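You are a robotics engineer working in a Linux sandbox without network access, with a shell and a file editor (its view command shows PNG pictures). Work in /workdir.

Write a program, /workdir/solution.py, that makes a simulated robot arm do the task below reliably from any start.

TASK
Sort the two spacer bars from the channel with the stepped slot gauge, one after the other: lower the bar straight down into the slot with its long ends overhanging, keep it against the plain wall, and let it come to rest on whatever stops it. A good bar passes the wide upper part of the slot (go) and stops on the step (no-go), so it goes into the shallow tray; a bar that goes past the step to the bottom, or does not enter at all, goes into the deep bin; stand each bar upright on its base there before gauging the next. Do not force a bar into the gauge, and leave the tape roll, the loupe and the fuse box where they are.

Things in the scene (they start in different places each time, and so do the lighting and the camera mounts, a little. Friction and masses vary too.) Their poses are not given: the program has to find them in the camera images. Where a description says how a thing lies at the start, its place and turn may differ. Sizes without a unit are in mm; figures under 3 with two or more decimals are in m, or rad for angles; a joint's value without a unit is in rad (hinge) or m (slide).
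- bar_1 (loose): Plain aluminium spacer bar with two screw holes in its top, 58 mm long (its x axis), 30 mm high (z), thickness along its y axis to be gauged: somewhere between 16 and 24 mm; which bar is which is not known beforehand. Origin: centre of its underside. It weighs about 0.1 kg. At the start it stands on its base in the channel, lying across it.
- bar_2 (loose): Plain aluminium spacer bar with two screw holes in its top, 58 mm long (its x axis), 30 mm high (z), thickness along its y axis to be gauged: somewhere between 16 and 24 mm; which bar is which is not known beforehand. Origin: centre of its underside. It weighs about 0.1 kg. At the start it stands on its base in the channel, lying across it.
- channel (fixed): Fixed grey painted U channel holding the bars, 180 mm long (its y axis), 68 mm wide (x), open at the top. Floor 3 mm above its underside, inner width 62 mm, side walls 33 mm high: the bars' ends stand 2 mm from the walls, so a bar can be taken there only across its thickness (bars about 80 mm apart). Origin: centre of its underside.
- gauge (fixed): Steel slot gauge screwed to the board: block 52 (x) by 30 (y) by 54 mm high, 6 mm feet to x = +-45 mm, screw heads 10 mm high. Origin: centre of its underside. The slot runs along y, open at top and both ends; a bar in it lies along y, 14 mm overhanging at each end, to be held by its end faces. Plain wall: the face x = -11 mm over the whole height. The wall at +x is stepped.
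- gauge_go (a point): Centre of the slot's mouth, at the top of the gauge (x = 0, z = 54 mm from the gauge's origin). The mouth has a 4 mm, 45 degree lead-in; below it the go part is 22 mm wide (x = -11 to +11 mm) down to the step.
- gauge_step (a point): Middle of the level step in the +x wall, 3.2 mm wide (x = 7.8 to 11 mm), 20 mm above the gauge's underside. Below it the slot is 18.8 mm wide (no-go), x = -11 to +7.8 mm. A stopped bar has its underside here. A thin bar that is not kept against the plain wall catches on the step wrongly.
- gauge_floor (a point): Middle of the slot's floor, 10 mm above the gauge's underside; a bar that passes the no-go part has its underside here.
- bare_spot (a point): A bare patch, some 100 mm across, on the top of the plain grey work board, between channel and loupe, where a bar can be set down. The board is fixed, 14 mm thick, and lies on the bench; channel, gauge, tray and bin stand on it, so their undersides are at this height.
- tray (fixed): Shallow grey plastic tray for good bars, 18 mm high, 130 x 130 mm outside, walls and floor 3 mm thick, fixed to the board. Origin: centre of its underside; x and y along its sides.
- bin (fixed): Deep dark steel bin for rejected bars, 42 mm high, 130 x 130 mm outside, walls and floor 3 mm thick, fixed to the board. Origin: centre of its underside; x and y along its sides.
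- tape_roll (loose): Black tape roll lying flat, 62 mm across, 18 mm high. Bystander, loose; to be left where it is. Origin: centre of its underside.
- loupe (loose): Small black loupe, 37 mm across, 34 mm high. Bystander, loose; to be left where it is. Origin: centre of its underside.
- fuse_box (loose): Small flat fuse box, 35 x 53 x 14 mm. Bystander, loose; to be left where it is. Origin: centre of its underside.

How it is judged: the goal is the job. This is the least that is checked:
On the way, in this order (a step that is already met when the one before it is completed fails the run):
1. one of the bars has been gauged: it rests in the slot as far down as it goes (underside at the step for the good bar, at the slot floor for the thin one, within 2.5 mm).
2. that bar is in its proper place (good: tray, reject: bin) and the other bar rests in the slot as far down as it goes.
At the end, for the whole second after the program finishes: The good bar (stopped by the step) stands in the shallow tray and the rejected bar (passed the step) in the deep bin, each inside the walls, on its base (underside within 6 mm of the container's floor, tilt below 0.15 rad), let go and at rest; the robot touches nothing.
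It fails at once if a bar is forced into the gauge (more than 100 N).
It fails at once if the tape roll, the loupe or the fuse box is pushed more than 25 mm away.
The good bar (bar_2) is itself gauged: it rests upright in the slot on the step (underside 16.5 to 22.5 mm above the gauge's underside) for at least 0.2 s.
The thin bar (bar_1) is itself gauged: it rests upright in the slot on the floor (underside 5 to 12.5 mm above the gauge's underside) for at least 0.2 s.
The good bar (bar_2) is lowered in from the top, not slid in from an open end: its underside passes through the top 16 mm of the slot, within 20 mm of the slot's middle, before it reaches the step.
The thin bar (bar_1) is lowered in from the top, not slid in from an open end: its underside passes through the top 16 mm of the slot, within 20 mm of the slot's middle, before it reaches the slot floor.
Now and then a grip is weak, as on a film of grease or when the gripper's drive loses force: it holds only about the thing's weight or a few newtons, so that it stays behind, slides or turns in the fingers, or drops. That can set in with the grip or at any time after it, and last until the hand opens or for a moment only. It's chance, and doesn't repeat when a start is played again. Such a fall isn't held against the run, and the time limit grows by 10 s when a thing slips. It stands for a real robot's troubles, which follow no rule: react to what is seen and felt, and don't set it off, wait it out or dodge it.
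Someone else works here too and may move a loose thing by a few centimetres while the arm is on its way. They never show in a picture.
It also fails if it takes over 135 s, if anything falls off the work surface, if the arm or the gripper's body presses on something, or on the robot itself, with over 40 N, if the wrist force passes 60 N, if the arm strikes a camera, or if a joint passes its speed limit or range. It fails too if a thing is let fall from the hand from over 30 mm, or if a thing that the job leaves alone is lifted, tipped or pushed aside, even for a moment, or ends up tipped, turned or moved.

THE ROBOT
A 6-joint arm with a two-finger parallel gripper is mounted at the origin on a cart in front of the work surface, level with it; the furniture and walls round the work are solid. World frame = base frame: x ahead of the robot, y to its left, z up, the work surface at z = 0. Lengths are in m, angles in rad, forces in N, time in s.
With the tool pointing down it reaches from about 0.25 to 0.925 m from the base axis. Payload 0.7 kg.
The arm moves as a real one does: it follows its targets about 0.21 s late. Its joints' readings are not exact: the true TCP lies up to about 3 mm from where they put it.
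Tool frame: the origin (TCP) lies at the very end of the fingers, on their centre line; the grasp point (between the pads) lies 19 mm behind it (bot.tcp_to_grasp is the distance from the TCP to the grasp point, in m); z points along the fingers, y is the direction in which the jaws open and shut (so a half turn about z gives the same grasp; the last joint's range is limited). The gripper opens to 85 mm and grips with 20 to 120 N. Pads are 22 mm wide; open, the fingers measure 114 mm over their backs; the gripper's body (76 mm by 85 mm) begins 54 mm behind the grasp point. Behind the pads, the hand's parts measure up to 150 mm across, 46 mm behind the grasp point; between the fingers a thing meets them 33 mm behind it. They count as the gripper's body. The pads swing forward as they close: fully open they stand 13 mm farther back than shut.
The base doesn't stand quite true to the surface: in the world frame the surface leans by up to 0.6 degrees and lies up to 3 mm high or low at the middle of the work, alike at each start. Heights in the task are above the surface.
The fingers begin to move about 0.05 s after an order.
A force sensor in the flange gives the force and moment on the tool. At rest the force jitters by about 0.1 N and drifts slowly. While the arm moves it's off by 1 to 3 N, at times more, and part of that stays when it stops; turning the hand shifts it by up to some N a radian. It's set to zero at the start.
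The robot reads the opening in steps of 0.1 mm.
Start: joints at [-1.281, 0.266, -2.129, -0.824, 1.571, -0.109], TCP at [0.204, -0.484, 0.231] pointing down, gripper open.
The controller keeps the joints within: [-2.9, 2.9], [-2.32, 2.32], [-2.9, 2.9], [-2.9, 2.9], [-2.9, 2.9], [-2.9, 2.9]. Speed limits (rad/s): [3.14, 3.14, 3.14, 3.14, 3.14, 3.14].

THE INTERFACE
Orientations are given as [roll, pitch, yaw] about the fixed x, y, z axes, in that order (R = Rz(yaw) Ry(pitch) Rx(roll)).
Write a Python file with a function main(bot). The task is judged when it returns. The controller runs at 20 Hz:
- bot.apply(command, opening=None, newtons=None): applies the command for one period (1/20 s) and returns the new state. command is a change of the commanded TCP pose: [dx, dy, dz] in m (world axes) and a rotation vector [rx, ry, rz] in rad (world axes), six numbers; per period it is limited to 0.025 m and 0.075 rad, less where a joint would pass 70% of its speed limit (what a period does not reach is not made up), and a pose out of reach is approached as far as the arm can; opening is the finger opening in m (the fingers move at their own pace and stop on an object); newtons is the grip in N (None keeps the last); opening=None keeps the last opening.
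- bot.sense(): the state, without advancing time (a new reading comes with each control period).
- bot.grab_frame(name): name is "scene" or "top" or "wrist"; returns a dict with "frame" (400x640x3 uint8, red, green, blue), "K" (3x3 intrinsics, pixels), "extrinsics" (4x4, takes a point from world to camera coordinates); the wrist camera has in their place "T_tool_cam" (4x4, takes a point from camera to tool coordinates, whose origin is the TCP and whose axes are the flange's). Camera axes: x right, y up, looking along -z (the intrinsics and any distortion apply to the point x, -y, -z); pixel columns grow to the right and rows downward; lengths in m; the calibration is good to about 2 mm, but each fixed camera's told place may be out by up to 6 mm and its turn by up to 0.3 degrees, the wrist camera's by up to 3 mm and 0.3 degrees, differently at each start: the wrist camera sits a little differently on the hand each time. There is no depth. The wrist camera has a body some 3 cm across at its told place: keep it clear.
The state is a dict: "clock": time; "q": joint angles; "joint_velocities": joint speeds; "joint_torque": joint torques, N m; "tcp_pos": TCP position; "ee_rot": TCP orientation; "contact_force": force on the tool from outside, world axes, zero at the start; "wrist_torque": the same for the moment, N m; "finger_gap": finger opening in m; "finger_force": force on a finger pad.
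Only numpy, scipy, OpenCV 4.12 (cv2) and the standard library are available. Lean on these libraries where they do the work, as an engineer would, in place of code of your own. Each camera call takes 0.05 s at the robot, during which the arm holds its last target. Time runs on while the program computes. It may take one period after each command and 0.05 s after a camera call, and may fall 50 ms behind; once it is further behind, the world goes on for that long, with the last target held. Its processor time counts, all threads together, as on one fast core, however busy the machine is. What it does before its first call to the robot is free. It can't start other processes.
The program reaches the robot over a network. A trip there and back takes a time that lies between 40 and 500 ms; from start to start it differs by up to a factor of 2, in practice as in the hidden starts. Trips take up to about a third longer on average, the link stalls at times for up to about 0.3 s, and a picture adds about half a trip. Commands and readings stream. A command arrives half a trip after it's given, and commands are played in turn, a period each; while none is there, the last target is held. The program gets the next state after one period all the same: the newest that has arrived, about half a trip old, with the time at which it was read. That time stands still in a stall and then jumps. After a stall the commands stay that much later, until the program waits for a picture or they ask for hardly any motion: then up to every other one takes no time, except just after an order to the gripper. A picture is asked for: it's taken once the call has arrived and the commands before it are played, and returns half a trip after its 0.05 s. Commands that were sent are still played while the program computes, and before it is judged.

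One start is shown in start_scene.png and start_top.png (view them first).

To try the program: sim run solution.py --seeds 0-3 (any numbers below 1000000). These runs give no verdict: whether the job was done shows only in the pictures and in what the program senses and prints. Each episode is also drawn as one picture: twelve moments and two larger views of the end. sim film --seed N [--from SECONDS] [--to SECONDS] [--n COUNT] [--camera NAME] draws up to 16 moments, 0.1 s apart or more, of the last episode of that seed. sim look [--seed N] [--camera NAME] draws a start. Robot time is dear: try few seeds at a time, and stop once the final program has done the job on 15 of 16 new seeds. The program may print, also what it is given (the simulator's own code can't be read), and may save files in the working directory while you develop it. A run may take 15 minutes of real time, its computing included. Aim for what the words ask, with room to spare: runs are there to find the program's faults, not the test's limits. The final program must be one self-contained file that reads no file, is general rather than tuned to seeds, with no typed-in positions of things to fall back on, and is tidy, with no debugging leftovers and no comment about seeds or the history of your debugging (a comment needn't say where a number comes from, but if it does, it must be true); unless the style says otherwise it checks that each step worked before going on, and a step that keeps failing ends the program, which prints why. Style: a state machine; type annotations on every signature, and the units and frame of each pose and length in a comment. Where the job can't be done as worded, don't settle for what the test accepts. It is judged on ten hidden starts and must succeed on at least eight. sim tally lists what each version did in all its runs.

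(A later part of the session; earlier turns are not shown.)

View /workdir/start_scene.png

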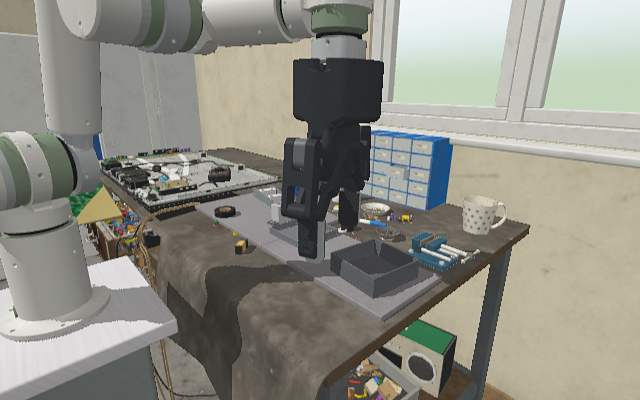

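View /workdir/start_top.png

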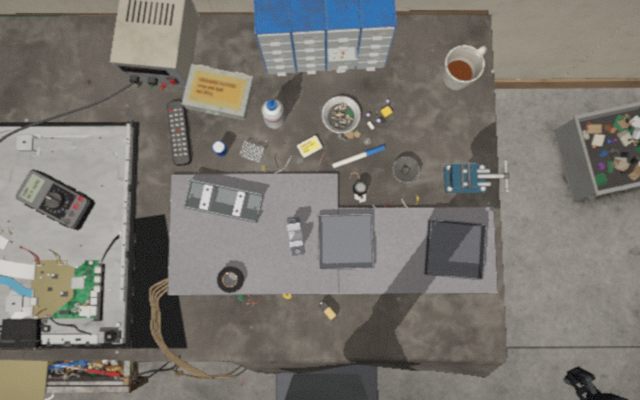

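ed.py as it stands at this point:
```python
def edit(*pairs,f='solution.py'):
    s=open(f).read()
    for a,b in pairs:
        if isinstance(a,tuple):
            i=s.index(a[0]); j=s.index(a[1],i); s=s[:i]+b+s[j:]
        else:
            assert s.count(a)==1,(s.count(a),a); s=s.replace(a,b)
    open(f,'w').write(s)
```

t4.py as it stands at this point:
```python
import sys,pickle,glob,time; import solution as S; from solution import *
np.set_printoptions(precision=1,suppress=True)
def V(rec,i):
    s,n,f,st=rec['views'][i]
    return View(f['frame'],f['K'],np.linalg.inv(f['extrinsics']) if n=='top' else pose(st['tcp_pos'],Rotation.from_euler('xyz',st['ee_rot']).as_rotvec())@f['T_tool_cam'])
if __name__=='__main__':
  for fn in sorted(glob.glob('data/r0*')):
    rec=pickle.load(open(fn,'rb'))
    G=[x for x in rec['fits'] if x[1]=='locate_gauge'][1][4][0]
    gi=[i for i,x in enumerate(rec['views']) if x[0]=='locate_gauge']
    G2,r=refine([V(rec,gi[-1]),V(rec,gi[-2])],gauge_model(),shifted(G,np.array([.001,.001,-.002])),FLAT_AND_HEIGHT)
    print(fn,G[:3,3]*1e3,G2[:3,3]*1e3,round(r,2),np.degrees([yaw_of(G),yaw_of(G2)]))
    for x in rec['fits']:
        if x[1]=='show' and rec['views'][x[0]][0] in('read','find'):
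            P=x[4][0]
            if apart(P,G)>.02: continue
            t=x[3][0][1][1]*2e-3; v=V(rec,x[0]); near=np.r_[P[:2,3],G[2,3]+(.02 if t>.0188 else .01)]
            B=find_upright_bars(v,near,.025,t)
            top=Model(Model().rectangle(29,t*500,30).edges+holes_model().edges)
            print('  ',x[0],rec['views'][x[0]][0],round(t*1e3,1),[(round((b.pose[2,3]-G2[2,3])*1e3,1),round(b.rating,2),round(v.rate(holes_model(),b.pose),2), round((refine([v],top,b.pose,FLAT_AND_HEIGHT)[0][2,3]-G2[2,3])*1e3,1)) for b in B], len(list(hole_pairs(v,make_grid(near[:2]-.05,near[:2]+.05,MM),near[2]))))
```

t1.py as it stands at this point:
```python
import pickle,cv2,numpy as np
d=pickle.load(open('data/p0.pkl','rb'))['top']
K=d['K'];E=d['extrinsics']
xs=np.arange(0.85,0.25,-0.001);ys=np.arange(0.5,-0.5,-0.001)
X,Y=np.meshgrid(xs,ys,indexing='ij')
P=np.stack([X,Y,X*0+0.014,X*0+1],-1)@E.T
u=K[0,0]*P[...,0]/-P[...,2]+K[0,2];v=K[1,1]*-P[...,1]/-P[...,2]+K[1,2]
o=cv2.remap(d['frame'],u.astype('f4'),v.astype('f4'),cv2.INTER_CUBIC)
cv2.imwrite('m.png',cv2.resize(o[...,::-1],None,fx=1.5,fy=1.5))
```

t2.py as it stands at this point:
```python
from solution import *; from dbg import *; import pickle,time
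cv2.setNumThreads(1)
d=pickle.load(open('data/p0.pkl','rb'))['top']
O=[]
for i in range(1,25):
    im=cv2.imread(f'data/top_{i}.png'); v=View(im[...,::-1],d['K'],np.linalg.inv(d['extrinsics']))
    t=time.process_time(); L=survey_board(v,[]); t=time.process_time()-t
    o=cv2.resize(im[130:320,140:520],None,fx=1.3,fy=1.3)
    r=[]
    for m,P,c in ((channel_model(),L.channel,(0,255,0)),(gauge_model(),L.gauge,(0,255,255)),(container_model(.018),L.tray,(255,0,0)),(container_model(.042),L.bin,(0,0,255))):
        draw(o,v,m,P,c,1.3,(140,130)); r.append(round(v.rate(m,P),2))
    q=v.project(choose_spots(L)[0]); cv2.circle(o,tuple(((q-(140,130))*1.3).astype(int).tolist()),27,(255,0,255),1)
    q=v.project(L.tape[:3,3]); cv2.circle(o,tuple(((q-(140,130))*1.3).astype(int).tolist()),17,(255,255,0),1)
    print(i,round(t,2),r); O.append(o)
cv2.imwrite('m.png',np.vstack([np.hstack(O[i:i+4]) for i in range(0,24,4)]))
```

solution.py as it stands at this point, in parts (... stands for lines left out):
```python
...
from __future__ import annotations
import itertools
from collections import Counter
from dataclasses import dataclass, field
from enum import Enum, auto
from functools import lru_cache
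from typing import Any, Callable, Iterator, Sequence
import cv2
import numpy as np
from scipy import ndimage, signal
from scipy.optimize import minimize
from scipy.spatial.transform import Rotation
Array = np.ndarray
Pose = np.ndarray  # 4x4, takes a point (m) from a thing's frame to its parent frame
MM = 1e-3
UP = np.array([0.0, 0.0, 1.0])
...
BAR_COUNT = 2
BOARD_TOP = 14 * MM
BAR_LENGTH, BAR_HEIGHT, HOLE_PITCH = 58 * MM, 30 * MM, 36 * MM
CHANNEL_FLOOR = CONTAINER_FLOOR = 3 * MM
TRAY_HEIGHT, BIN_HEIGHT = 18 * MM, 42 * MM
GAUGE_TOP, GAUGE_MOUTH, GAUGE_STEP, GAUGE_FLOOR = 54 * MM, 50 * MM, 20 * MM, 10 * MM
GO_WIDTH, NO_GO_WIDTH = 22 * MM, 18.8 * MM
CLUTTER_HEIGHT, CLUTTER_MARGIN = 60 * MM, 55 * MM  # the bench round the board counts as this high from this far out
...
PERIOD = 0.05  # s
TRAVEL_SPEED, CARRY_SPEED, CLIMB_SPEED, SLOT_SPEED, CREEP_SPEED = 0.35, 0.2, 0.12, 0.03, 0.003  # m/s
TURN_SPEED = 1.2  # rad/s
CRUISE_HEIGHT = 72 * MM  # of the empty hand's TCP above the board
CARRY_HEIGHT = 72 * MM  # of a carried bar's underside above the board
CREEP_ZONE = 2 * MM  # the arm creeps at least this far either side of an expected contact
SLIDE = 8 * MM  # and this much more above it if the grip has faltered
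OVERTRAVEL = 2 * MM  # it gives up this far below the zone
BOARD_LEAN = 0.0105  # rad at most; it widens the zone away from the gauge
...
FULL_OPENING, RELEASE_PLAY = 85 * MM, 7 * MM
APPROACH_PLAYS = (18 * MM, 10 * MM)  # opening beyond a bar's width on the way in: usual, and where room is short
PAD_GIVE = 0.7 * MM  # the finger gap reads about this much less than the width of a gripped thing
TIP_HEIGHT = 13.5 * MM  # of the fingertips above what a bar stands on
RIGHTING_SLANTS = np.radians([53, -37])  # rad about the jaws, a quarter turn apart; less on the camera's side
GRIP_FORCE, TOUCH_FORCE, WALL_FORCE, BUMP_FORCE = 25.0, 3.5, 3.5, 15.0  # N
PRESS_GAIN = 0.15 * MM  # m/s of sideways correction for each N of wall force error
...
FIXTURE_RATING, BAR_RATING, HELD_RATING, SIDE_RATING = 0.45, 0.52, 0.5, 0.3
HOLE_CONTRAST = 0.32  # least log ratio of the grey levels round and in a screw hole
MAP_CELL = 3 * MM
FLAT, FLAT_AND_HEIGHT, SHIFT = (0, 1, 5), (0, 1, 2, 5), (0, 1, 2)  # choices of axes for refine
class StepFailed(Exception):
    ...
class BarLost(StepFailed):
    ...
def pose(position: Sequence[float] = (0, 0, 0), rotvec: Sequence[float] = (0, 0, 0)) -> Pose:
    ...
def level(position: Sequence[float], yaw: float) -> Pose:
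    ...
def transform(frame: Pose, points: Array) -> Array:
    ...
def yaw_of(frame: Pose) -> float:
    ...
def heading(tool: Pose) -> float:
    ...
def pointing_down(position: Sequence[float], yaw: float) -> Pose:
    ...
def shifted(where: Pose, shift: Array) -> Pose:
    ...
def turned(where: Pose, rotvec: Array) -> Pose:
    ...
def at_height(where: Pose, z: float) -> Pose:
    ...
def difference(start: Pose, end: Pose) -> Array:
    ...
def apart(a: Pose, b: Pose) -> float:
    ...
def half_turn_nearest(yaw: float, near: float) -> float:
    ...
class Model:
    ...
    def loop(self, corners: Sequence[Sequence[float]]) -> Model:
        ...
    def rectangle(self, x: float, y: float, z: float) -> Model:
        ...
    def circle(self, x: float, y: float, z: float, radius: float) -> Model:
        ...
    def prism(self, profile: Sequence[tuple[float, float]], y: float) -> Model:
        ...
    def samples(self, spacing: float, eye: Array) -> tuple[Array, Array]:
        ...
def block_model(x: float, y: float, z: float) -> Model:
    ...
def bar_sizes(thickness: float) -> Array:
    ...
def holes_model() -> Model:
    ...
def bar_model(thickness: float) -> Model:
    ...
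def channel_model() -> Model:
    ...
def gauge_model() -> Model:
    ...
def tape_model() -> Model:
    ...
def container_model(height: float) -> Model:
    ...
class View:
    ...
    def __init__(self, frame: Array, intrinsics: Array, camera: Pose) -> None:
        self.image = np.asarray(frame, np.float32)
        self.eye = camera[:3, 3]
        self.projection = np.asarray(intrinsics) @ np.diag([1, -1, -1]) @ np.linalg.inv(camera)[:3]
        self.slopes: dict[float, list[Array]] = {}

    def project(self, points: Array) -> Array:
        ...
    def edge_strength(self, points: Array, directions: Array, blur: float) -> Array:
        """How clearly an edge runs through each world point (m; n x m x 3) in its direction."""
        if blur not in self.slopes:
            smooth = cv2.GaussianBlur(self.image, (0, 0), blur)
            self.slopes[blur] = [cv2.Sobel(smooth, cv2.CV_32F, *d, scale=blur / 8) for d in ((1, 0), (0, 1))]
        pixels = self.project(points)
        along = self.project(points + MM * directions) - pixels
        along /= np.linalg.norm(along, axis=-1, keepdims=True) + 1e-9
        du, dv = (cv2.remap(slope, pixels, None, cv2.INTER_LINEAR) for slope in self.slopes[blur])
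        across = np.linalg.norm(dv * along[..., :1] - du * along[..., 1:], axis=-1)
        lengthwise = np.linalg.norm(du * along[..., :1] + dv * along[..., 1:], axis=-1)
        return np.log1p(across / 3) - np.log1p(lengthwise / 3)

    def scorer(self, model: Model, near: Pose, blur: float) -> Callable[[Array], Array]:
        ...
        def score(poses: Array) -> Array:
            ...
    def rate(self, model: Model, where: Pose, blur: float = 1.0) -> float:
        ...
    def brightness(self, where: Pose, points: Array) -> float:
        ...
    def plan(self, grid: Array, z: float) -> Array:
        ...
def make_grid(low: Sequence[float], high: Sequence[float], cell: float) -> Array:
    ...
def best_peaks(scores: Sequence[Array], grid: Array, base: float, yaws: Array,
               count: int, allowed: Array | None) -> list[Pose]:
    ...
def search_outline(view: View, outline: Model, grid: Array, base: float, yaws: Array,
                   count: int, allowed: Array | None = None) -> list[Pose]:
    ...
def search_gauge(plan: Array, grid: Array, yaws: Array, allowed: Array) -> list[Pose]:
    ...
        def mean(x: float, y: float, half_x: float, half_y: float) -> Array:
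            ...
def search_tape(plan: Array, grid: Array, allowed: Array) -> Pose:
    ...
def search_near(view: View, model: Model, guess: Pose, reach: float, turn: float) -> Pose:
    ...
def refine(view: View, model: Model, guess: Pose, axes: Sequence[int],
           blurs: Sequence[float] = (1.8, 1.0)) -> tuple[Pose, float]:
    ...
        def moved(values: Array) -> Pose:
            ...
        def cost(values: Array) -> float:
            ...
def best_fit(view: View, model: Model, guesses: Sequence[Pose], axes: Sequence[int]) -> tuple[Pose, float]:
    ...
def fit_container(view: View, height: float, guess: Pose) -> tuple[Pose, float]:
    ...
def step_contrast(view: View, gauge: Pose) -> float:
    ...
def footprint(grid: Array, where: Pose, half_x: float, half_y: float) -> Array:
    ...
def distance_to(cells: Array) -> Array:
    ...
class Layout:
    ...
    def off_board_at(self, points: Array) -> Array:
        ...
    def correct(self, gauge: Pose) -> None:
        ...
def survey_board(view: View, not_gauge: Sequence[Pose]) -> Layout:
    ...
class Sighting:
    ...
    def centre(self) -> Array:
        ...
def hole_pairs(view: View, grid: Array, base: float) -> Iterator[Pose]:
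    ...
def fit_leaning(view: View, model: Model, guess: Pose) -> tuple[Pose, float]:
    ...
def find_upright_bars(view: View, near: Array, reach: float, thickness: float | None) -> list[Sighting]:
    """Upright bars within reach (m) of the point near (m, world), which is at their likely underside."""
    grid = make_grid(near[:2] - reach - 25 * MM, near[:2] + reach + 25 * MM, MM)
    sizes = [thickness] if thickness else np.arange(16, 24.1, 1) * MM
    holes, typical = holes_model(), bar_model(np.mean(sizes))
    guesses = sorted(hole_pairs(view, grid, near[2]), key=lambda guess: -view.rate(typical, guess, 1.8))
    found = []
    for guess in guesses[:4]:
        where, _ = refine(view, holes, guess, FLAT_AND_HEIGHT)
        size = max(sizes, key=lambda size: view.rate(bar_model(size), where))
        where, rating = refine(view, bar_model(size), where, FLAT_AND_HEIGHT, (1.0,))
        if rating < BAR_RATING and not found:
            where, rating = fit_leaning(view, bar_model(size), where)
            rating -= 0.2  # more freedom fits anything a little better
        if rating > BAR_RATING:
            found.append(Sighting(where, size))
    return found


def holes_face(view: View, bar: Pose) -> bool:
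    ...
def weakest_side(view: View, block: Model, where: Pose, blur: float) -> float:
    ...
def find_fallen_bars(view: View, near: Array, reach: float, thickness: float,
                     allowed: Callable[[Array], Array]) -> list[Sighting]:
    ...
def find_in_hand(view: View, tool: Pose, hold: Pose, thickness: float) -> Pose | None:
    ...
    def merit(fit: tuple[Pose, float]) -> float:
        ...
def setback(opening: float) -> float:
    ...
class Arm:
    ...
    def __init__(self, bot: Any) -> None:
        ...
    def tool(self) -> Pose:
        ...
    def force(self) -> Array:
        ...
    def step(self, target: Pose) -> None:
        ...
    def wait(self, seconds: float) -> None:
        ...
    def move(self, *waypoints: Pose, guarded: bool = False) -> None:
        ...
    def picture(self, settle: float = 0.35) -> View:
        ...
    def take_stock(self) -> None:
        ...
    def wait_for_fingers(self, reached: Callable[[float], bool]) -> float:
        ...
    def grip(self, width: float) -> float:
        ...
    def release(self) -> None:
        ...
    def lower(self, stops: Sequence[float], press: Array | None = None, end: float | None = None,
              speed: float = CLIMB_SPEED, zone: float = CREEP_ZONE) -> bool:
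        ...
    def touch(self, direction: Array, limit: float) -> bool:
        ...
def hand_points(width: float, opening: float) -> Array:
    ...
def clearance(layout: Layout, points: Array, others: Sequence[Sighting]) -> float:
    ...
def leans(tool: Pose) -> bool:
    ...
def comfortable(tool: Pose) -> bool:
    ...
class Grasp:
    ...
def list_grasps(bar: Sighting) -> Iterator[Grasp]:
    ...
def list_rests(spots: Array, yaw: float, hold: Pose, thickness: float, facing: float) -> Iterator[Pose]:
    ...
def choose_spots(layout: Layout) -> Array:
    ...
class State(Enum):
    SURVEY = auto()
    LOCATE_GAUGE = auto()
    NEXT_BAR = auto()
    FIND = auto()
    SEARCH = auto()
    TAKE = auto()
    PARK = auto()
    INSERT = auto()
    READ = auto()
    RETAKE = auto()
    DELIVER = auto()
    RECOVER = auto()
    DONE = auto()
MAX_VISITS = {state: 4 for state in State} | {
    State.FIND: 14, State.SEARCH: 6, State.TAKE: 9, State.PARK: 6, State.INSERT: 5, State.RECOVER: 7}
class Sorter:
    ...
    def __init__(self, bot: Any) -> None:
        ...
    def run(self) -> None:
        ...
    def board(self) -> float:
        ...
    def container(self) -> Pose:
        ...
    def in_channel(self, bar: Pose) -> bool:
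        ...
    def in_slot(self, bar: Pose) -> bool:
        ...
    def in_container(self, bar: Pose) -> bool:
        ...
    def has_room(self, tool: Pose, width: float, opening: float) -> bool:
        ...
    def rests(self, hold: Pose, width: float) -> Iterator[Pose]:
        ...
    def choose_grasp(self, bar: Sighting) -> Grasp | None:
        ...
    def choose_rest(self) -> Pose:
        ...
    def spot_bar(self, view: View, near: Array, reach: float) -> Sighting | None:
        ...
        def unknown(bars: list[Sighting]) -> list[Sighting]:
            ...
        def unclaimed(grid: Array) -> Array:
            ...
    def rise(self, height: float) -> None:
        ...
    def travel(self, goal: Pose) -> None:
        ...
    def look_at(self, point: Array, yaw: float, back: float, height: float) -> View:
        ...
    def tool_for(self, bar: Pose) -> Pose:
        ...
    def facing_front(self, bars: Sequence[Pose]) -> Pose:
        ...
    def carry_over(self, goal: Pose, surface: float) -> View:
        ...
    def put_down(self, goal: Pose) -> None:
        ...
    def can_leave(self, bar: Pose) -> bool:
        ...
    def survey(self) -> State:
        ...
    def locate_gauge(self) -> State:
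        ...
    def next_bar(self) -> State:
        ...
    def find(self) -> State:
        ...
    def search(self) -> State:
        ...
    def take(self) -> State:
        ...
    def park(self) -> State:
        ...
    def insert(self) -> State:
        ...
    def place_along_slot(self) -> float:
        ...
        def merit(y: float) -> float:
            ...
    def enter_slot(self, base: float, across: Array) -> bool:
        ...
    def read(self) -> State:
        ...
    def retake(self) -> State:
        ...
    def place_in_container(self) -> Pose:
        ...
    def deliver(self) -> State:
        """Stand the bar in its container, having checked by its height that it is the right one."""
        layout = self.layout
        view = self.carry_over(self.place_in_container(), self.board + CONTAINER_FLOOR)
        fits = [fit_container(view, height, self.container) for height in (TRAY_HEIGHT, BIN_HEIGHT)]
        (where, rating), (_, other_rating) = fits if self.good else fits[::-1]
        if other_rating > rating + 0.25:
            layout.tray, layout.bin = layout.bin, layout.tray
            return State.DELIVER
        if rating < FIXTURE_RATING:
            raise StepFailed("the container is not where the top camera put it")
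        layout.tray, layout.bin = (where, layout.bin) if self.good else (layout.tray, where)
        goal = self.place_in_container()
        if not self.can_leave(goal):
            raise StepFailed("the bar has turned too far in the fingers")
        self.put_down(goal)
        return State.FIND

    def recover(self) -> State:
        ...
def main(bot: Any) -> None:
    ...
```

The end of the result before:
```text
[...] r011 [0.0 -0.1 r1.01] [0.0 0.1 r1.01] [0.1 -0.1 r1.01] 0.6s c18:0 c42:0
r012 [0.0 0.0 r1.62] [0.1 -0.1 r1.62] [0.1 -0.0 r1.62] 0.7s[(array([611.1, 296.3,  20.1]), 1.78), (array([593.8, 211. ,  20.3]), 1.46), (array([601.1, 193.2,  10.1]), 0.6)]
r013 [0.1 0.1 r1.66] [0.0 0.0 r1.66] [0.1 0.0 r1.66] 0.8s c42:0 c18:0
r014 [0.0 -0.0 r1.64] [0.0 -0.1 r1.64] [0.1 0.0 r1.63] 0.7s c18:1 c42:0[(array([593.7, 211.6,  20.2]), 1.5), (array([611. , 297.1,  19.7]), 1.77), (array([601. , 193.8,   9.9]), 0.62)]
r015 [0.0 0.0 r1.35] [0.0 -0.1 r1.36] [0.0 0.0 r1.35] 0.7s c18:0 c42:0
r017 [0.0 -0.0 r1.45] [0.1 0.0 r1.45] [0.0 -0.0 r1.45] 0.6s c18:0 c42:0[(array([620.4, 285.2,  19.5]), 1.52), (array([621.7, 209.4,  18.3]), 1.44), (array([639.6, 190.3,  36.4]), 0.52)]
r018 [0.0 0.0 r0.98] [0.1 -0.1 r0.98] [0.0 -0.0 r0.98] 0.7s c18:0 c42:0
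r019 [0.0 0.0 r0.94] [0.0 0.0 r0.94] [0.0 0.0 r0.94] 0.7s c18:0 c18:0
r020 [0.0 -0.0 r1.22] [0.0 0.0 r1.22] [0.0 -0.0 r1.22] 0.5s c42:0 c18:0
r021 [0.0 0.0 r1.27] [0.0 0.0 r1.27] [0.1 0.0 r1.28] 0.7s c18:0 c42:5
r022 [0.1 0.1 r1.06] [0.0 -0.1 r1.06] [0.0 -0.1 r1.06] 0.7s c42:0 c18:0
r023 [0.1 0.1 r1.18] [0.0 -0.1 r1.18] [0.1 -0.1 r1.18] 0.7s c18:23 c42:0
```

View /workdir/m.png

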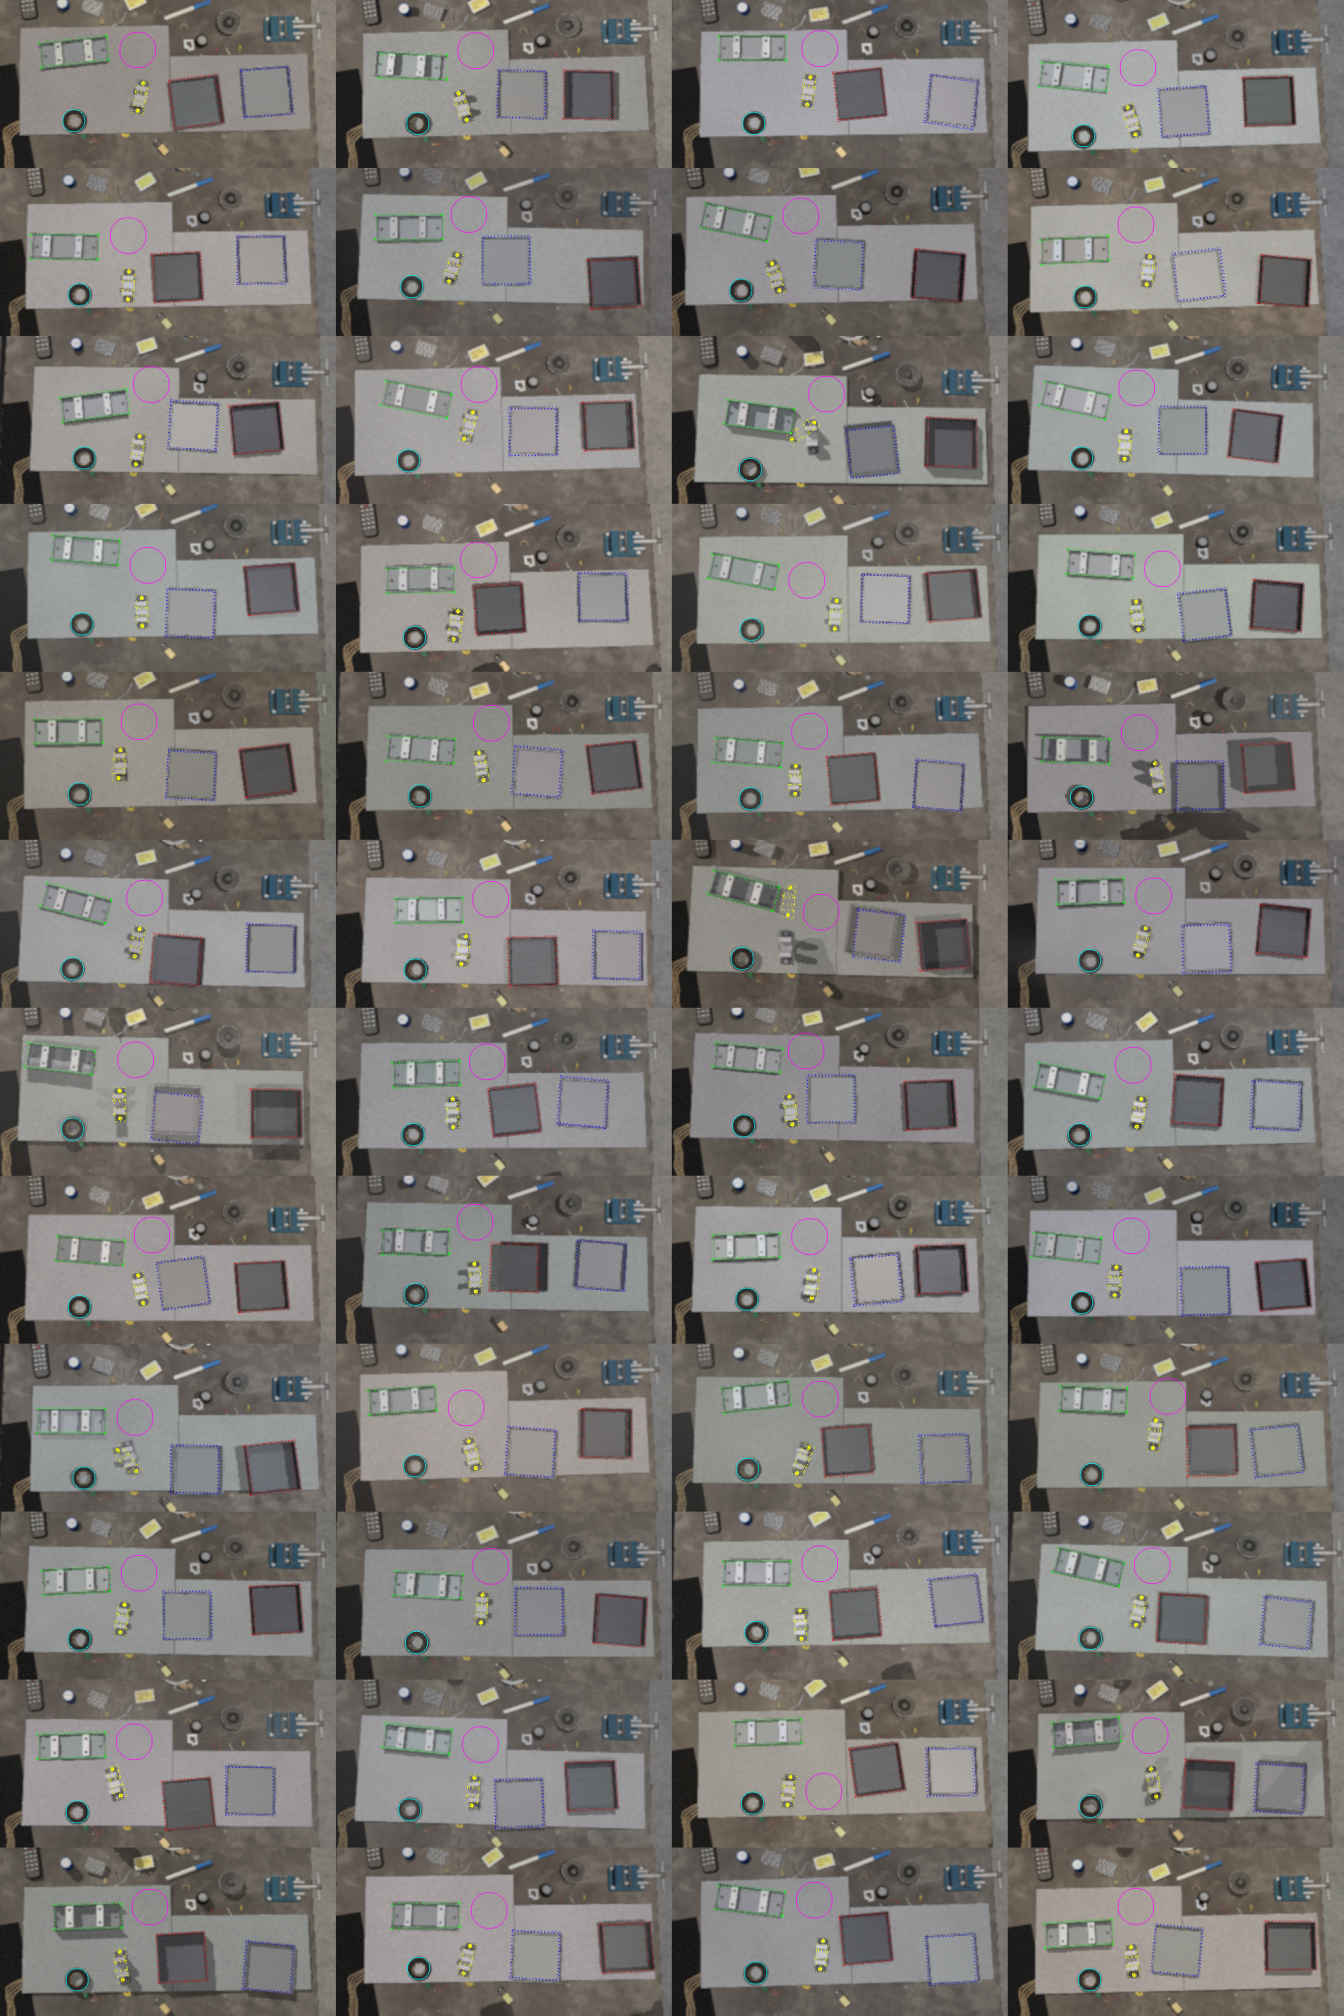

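```bash
cd /workdir; python3 - <<'E'
from ed import edit
edit(
("        self.slopes: dict[float, list[Array]] = {}\n","        self.slopes: dict[float, list[Array]] = {}\n        self.last_row = len(self.image)  # edges below this row of the picture are ignored\n"),
("        return np.log1p(across / 3) - np.log1p(lengthwise / 3)","        return (np.log1p(across / 3) - np.log1p(lengthwise / 3)) * (pixels[..., 1] < self.last_row)"),
("        fits = [fit_container(view, height","""        view.last_row = view.project(transform(self.arm.target @ self.hold, np.array(
            [(x, y * self.thickness, 0) for x in (-BAR_LENGTH / 2, BAR_LENGTH / 2) for y in (-0.5, 0.5)])))[:, 1].min() - 4
        fits = [fit_container(view, height"""),
('''        if rating > BAR_RATING:
            found.append(Sighting(where, size))
    return found
''','''        if rating > BAR_RATING:
            found.append((rating, Sighting(where, size)))
    return [bar for rating, bar in found  # a hole can pair up with some other dot too
            if not any(better > rating and apart(bar.pose, other.pose) < 30 * MM for better, other in found)]
'''),
)
E
cat > t13.py <<'E'
from t4 import *
d=pickle.load(open('data/p0.pkl','rb'))['top']
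Vs=[(str(i),View(cv2.imread(f'data/top_{i}.png')[...,::-1],d['K'],np.linalg.inv(d['extrinsics']))) for i in range(0,49)]+[(fn[5:9],V(pickle.load(open(fn,'rb')),0)) for fn in sorted(glob.glob('data/r0*'))[16:]]
bp=S.best_peaks; got={}
def bp2(scores,grid,base,yaws,count,allowed):
    r=bp(scores,grid,base,yaws,count,allowed)
    if count==8: b=np.max(scores,0); got['c']=[(P,b[tuple(np.rint((P[:2,3]-grid[0,0])/MAP_CELL).astype(int))]) for P in r]
    return r
S.best_peaks=bp2
for n,v in Vs:
    survey_board(v,[]); m=gauge_model(); o=n
    for P,sc in got['c'][:5]:
        Q,r=refine(v,m,P,FLAT,(1.0,))
        o+=f' | {P[0,3]*1e3:.0f},{P[1,3]*1e3:.0f},{np.degrees(yaw_of(P)):.0f} s{sc:.0f} r{r:.2f}'
    print(o)
E
OMP_NUM_THREADS=1 python3 t13.py
cat > t14.py <<'E'
from t4 import *
rng=np.random.default_rng(0)
for fn in sorted(glob.glob('data/r0*')):
    rec=pickle.load(open(fn,'rb')); o=fn[5:9]
    for i,w in enumerate(rec['views']):
        X=[x for x in rec['fits'] if x[0]==i and x[1]=='deliver' and len(x[3])>1]; B=[x for x in rec['fits'] if x[0]==i and x[1]=='show']
        if not X: continue
        t=B[0][3][0][1][1]*2e-3; h=.018 if t>.0188 else .042; C=X[t<.0188][4][0]; v=V(rec,i)
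        v.last_row=v.project(transform(B[0][4][0],np.array([(x,y*t,0) for x in(-.029,.029) for y in(-.5,.5)])))[:,1].min()-4
        g=shifted(C,np.r_[rng.uniform(-.015,.015,2),0])@level((0,0,0),rng.uniform(-.05,.05))
        P,r=fit_container(v,h,g); o+=f' | h{h*1e3:.0f} {(P-C)[:2,3]*1e3} r{r:.2f} other {fit_container(v,.06-h,g)[1]:.2f}'
    print(o)
E
OMP_NUM_THREADS=1 python3 t14.py
```

```text
0 | 507,62,6 s27 r0.70 | 447,32,54 s19 r0.32 | 492,29,-50 s12 r0.37 | 561,116,54 s9 r0.05 | 468,32,30 s7 r-0.00
1 | 498,56,-10 s25 r0.63 | 480,-184,70 s24 r0.08 | 447,-190,-58 s23 r0.09 | 543,-181,70 s21 r0.03 | 504,-187,-58 s21 r0.08
2 | 474,95,14 s30 r0.68 | 456,32,-90 s28 r0.11 | 468,32,-66 s26 r0.19 | 486,35,70 s25 r0.07 | 519,158,62 s2 r0.11
3 | 516,68,-10 s42 r0.65 | 462,23,38 s4 r0.12 | 489,20,-90 s2 r0.07 | 498,116,-90 s2 r0.09 | 477,260,46 s2 r0.07
4 | 435,104,14 s52 r0.66 | 489,152,38 s18 r0.08 | 462,59,-82 s6 r0.27 | 477,59,78 s5 r0.10 | 435,53,-66 s5 r0.23
5 | 444,89,-2 s35 r0.80 | 501,56,-50 s27 r0.12 | 483,239,14 s11 r0.17 | 477,218,14 s9 r0.10 | 480,194,-26 s9 r0.22
6 | 489,119,-18 s38 r0.65 | 450,176,-66 s18 r0.37 | 543,68,-42 s10 r0.11 | 453,71,62 s7 r0.08 | 498,74,78 s6 r0.37
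7 | 468,158,14 s36 r0.78 | 432,182,86 s22 r0.23 | 534,182,14 s18 r0.31 | 477,203,-34 s14 r0.07 | 444,191,54 s9 r-0.02
8 | 483,59,-10 s38 r0.82 | 474,203,-18 s18 r0.13 | 444,17,62 s13 r0.35 | 477,242,14 s9 r0.06 | 501,23,62 s9 r0.08
9 | 450,65,-10 s36 r0.54 | 489,230,14 s33 r0.16 | 489,221,22 s29 r0.15 | 492,197,-10 s27 r0.05 | 519,80,30 s25 r0.13
10 | 519,77,-18 s30 r0.49 | 546,-196,-82 s22 r0.09 | 462,-196,-82 s20 r0.08 | 534,-196,78 s19 r0.02 | 525,-199,70 s18 r-0.02
11 | 489,62,-2 s36 r0.35 | 501,80,-50 s25 r0.37 | 498,-1,-58 s22 r0.12 | 459,194,-26 s18 r0.14 | 459,-4,78 s18 r0.09
12 | 465,116,-2 s32 r0.96 | 516,-136,-82 s14 r0.12 | 495,-133,70 s14 r0.12 | 537,-136,86 s11 r0.18 | 531,140,62 s11 r0.05
13 | 468,56,-2 s35 r0.85 | 498,17,70 s9 r0.18 | 450,11,-58 s7 r0.26 | 555,-64,46 s3 r0.15 | 570,-34,6 s2 r0.04
14 | 432,113,-10 s49 r0.72 | 417,167,-66 s21 r0.29 | 408,83,-66 s10 r0.21 | 534,92,-66 s9 r0.08 | 417,95,62 s7 r0.06
15 | 459,-4,-2 s31 r0.86 | 513,-46,-58 s16 r0.26 | 432,-37,-66 s15 r0.42 | 480,-40,62 s13 r0.20 | 471,-229,38 s12 r0.01
16 | 459,86,6 s46 r0.78 | 525,116,30 s29 r0.31 | 525,101,22 s22 r0.27 | 438,-193,70 s15 r0.20 | 456,-190,70 s14 r0.18
17 | 510,113,-2 s35 r0.47 | 537,-382,-82 s16 r0.07 | 561,137,70 s14 r0.38 | 549,131,54 s12 r0.27 | 558,-382,78 s11 r0.02
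18 | 504,44,6 s23 r0.78 | 468,-10,70 s13 r0.25 | 483,206,6 s11 r0.17 | 480,173,-34 s10 r0.05 | 489,224,14 s10 r0.13
19 | 468,104,-2 s30 r0.76 | 480,230,6 s11 r0.26 | 480,248,22 s9 r0.23 | 516,50,-58 s8 r0.07 | 477,194,-26 s7 r0.14
20 | 474,35,6 s36 r0.71 | 486,254,14 s28 r0.15 | 471,11,-26 s22 r0.28 | 462,17,-58 s21 r0.26 | 498,17,54 s21 r0.10
21 | 480,65,-10 s31 r0.43 | 495,44,-74 s11 r0.11 | 528,20,-74 s7 r0.07 | 417,56,70 s3 r0.15 | 522,119,54 s2 r0.11
22 | 462,92,-10 s32 r0.51 | 513,143,54 s7 r0.12 | 423,155,-74 s7 r0.25 | 483,107,-34 s4 r0.19 | 513,86,30 s3 r0.18
23 | 567,-37,38 s21 r0.09 | 591,122,-10 s3 r0.22 | 549,143,-18 s2 r0.12 | 531,164,-50 s1 r0.10 | 516,17,30 s1 r0.00
24 | 483,74,-18 s35 r0.66 | 456,-202,-74 s14 r0.12 | 483,-205,70 s13 r0.03 | 507,-208,-82 s9 r-0.04 | 522,-208,-82 s8 r0.02
25 | 498,113,-2 s30 r0.62 | 558,161,46 s11 r0.08 | 498,56,-74 s11 r0.15 | 462,59,70 s9 r0.04 | 513,59,78 s8 r0.10
26 | 477,119,-2 s28 r0.84 | 540,-133,70 s10 r0.29 | 471,-139,-66 s8 r0.04 | 429,170,-66 s8 r0.13 | 495,-139,-74 s7 r0.08
27 | 483,113,6 s28 r0.74 | 549,140,30 s21 r0.27 | 453,176,-82 s13 r0.15 | 462,101,-90 s12 r0.16 | 543,98,-66 s12 r0.16
28 | 477,218,-18 s32 r0.21 | 477,80,-10 s27 r0.64 | 480,239,6 s24 r0.16 | 513,20,-82 s9 r0.02 | 438,29,70 s7 r0.07
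29 | 453,59,6 s32 r0.79 | 423,-373,-82 s12 r0.04 | 405,-373,-82 s11 r-0.04 | 405,29,78 s6 r0.20 | 480,38,86 s4 r0.50
30 | 483,59,6 s33 r0.70 | 522,119,38 s19 r0.29 | 534,107,62 s16 r0.35 | 459,53,62 s7 r0.03 | 504,203,-18 s3 r0.13
31 | 465,59,-2 s26 r0.42 | 492,245,14 s25 r0.14 | 492,218,-18 s20 r0.04 | 534,-199,-34 s11 r0.09 | 462,11,62 s6 r0.27
32 | 477,146,-2 s38 r0.76 | 435,179,-82 s31 r0.42 | 534,164,46 s11 r0.21 | 516,164,62 s9 r0.19 | 480,-199,-82 s7 r0.07
33 | 447,95,38 s27 r0.35 | 456,-190,86 s24 r0.00 | 420,149,-66 s22 r0.20 | 408,-193,70 s20 r0.03 | 435,-190,-66 s20 r0.07
34 | 462,71,14 s32 r0.93 | 513,-193,-74 s18 r0.10 | 483,-193,70 s16 r0.13 | 462,-190,-74 s15 r-0.04 | 447,11,-82 s11 r0.20
35 | 447,83,-26 s22 r0.58 | 450,92,-10 s22 r0.52 | 417,59,-74 s10 r0.21 | 525,83,-10 s2 r0.30 | 588,68,38 s1 r0.02
36 | 516,35,-10 s21 r0.66 | 525,-19,78 s10 r0.06 | 417,-202,-58 s8 r0.07 | 540,-22,-82 s8 r0.27 | 495,-16,-90 s5 r0.13
37 | 471,107,-10 s35 r0.78 | 429,161,-66 s11 r0.11 | 531,113,54 s10 r-0.03 | 474,38,86 s3 r-0.02 | 546,98,86 s2 r0.06
38 | 498,41,-2 s23 r0.69 | 528,62,86 s13 r0.14 | 531,-16,-90 s12 r0.08 | 492,80,30 s11 r0.20 | 501,-19,62 s9 r0.31
39 | 456,89,6 s24 r0.74 | 528,113,22 s23 r0.19 | 510,38,-42 s10 r0.08 | 429,29,78 s9 r0.18 | 447,32,-74 s7 r0.16
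40 | 489,80,-10 s35 r0.79 | 468,56,-66 s15 r0.31 | 561,113,38 s10 r0.29 | 540,50,-82 s9 r0.03 | 552,101,62 s5 r0.20
41 | 483,122,22 s29 r0.30 | 432,170,-58 s8 r0.09 | 465,122,-18 s7 r0.08 | 522,149,38 s7 r0.24 | 420,167,-90 s3 r0.12
42 | 456,68,-10 s30 r0.43 | 483,35,70 s11 r0.37 | 474,35,-66 s10 r0.10 | 480,-154,-74 s9 r0.01 | 417,-157,-74 s9 r0.10
43 | 459,122,-2 s32 r0.93 | 465,-220,78 s24 r0.17 | 513,-217,78 s21 r-0.01 | 498,-220,-74 s20 r0.01 | 483,-220,-66 s19 r0.05
44 | 480,41,14 s40 r0.60 | 417,-196,-82 s16 r0.18 | 510,-208,54 s16 r0.06 | 483,-202,-74 s15 r0.05 | 501,-202,-82 s15 r0.09
45 | 438,110,6 s26 r0.39 | 501,140,38 s18 r0.24 | 504,131,38 s17 r0.10 | 510,116,6 s14 r0.32 | 423,38,86 s13 r0.11
46 | 456,80,-18 s38 r0.74 | 516,110,38 s25 r0.23 | 513,92,38 s13 r0.36 | 444,146,-82 s11 r0.29 | 567,-85,-10 s10 r-0.04
47 | 471,35,-10 s33 r0.75 | 540,5,-34 s24 r0.29 | 477,-1,30 s16 r0.19 | 486,23,22 s5 r0.22 | 516,8,-90 s4 r0.05
48 | 459,206,-18 s39 r0.25 | 459,197,-18 s37 r0.24 | 459,188,-18 s36 r0.23 | 459,224,22 s33 r0.21 | 456,254,38 s31 r0.15
r016 | 540,65,22 s17 r0.39 | 501,224,6 s14 r0.14 | 522,14,-42 s12 r0.26 | 498,194,-18 s12 r0.11 | 564,98,62 s11 r0.14
r017 | 510,71,-2 s36 r0.79 | 531,59,-74 s13 r0.25 | 498,50,-58 s13 r0.29 | 486,53,-90 s11 r-0.02 | 492,80,30 s10 r0.10
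r018 | 522,71,14 s26 r0.37 | 507,17,-42 s20 r0.14 | 525,17,78 s17 r0.28 | 537,95,70 s16 r0.12 | 507,212,-18 s13 r0.04
r019 | 471,83,14 s31 r0.86 | 543,104,30 s13 r0.26 | 450,-205,-66 s9 r0.11 | 432,-205,70 s6 r0.21 | 483,104,86 s2 r0.08
r020 | 495,104,-10 s37 r0.88 | 567,134,30 s20 r0.13 | 522,44,-58 s12 r0.09 | 495,41,78 s7 r0.13 | 471,44,78 s5 r0.08
r021 | 507,53,-2 s24 r0.75 | 516,32,38 s19 r0.11 | 483,32,-66 s9 r0.29 | 492,35,-66 s9 r0.14 | 567,32,-66 s8 r0.10
r022 | 486,107,14 s44 r0.70 | 450,47,70 s7 r-0.03 | 465,53,54 s3 r0.10 | 495,41,-90 s3 r0.13 | 480,44,30 s3 r0.16
r023 | 477,53,-10 s30 r0.45 | 510,-172,-66 s16 r0.15 | 552,-172,78 s16 r0.10 | 561,-172,86 s15 r0.08 | 471,-175,-90 s15 r0.02
r000 | h18 [ 0.  -0.1] r0.76 other 0.48 | h42 [-0.   0.2] r0.73 other 0.66
r001
r002 | h42 [0. 0.] r0.77 other 0.59 | h18 [-2.  -2.2] r0.60 other 0.40
r003 | h42 [ 3.1 -0. ] r0.67 other 0.61 | h18 [-0.  -0.1] r0.83 other 0.59
r004 | h42 [0.2 1.2] r0.55 other 0.53 | h18 [-2.6  0.4] r0.51 other 0.35
r005 | h18 [ 0. -0.] r0.74 other 0.58 | h42 [1.4 2.9] r0.75 other 0.62
r006 | h42 [-0.1  0.1] r0.63 other 0.52 | h18 [14.1 -0.6] r0.63 other 0.50
r007 | h42 [0.1 1.7] r0.83 other 0.74 | h18 [-0. -0.] r0.92 other 0.63
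r008 | h42 [0.  0.1] r0.92 other 0.70 | h18 [-1.7  0. ] r0.59 other 0.56
r009
r010 | h42 [0.1 0. ] r0.79 other 0.61 | h18 [-0.1  0. ] r0.85 other 0.50
r011 | h18 [ 3.  -0.3] r0.69 other 0.42 | h42 [0.  0.3] r0.79 other 0.54
r012
r013 | h42 [0.  0.1] r0.93 other 0.76 | h18 [-0.   0.1] r0.97 other 0.59
r014 | h18 [-1. -0.] r0.92 other 0.58 | h42 [ 0.1 -0. ] r0.89 other 0.79
r015 | h18 [-0. -0.] r0.79 other 0.53 | h42 [ 0. -0.] r0.75 other 0.60
r016
r017 | h18 [0.1 0.1] r0.75 other 0.56 | h42 [0.1 0.1] r0.80 other 0.77
r018 | h18 [-0.  -0.1] r0.80 other 0.60 | h42 [ 0. -0.] r0.93 other 0.75
r019 | h18 [ 0.1 -0. ] r0.60 other 0.56 | h42 [1.7 2.2] r0.55 other 0.75
r020 | h42 [ 3.1 -0.3] r0.57 other 0.65 | h18 [ 0.1 -0.2] r0.65 other 0.48
r021 | h18 [ 0. -0.] r0.82 other 0.60 | h42 [1.1 0.4] r0.89 other 0.72
r022 | h42 [ 0.1 -0.1] r0.73 other 0.61 | h18 [-0.  -0.1] r0.62 other 0.39
r023 | h18 [22.6  0.3] r0.67 other 0.52 | h42 [0.  0.2] r0.77 other 0.68
```

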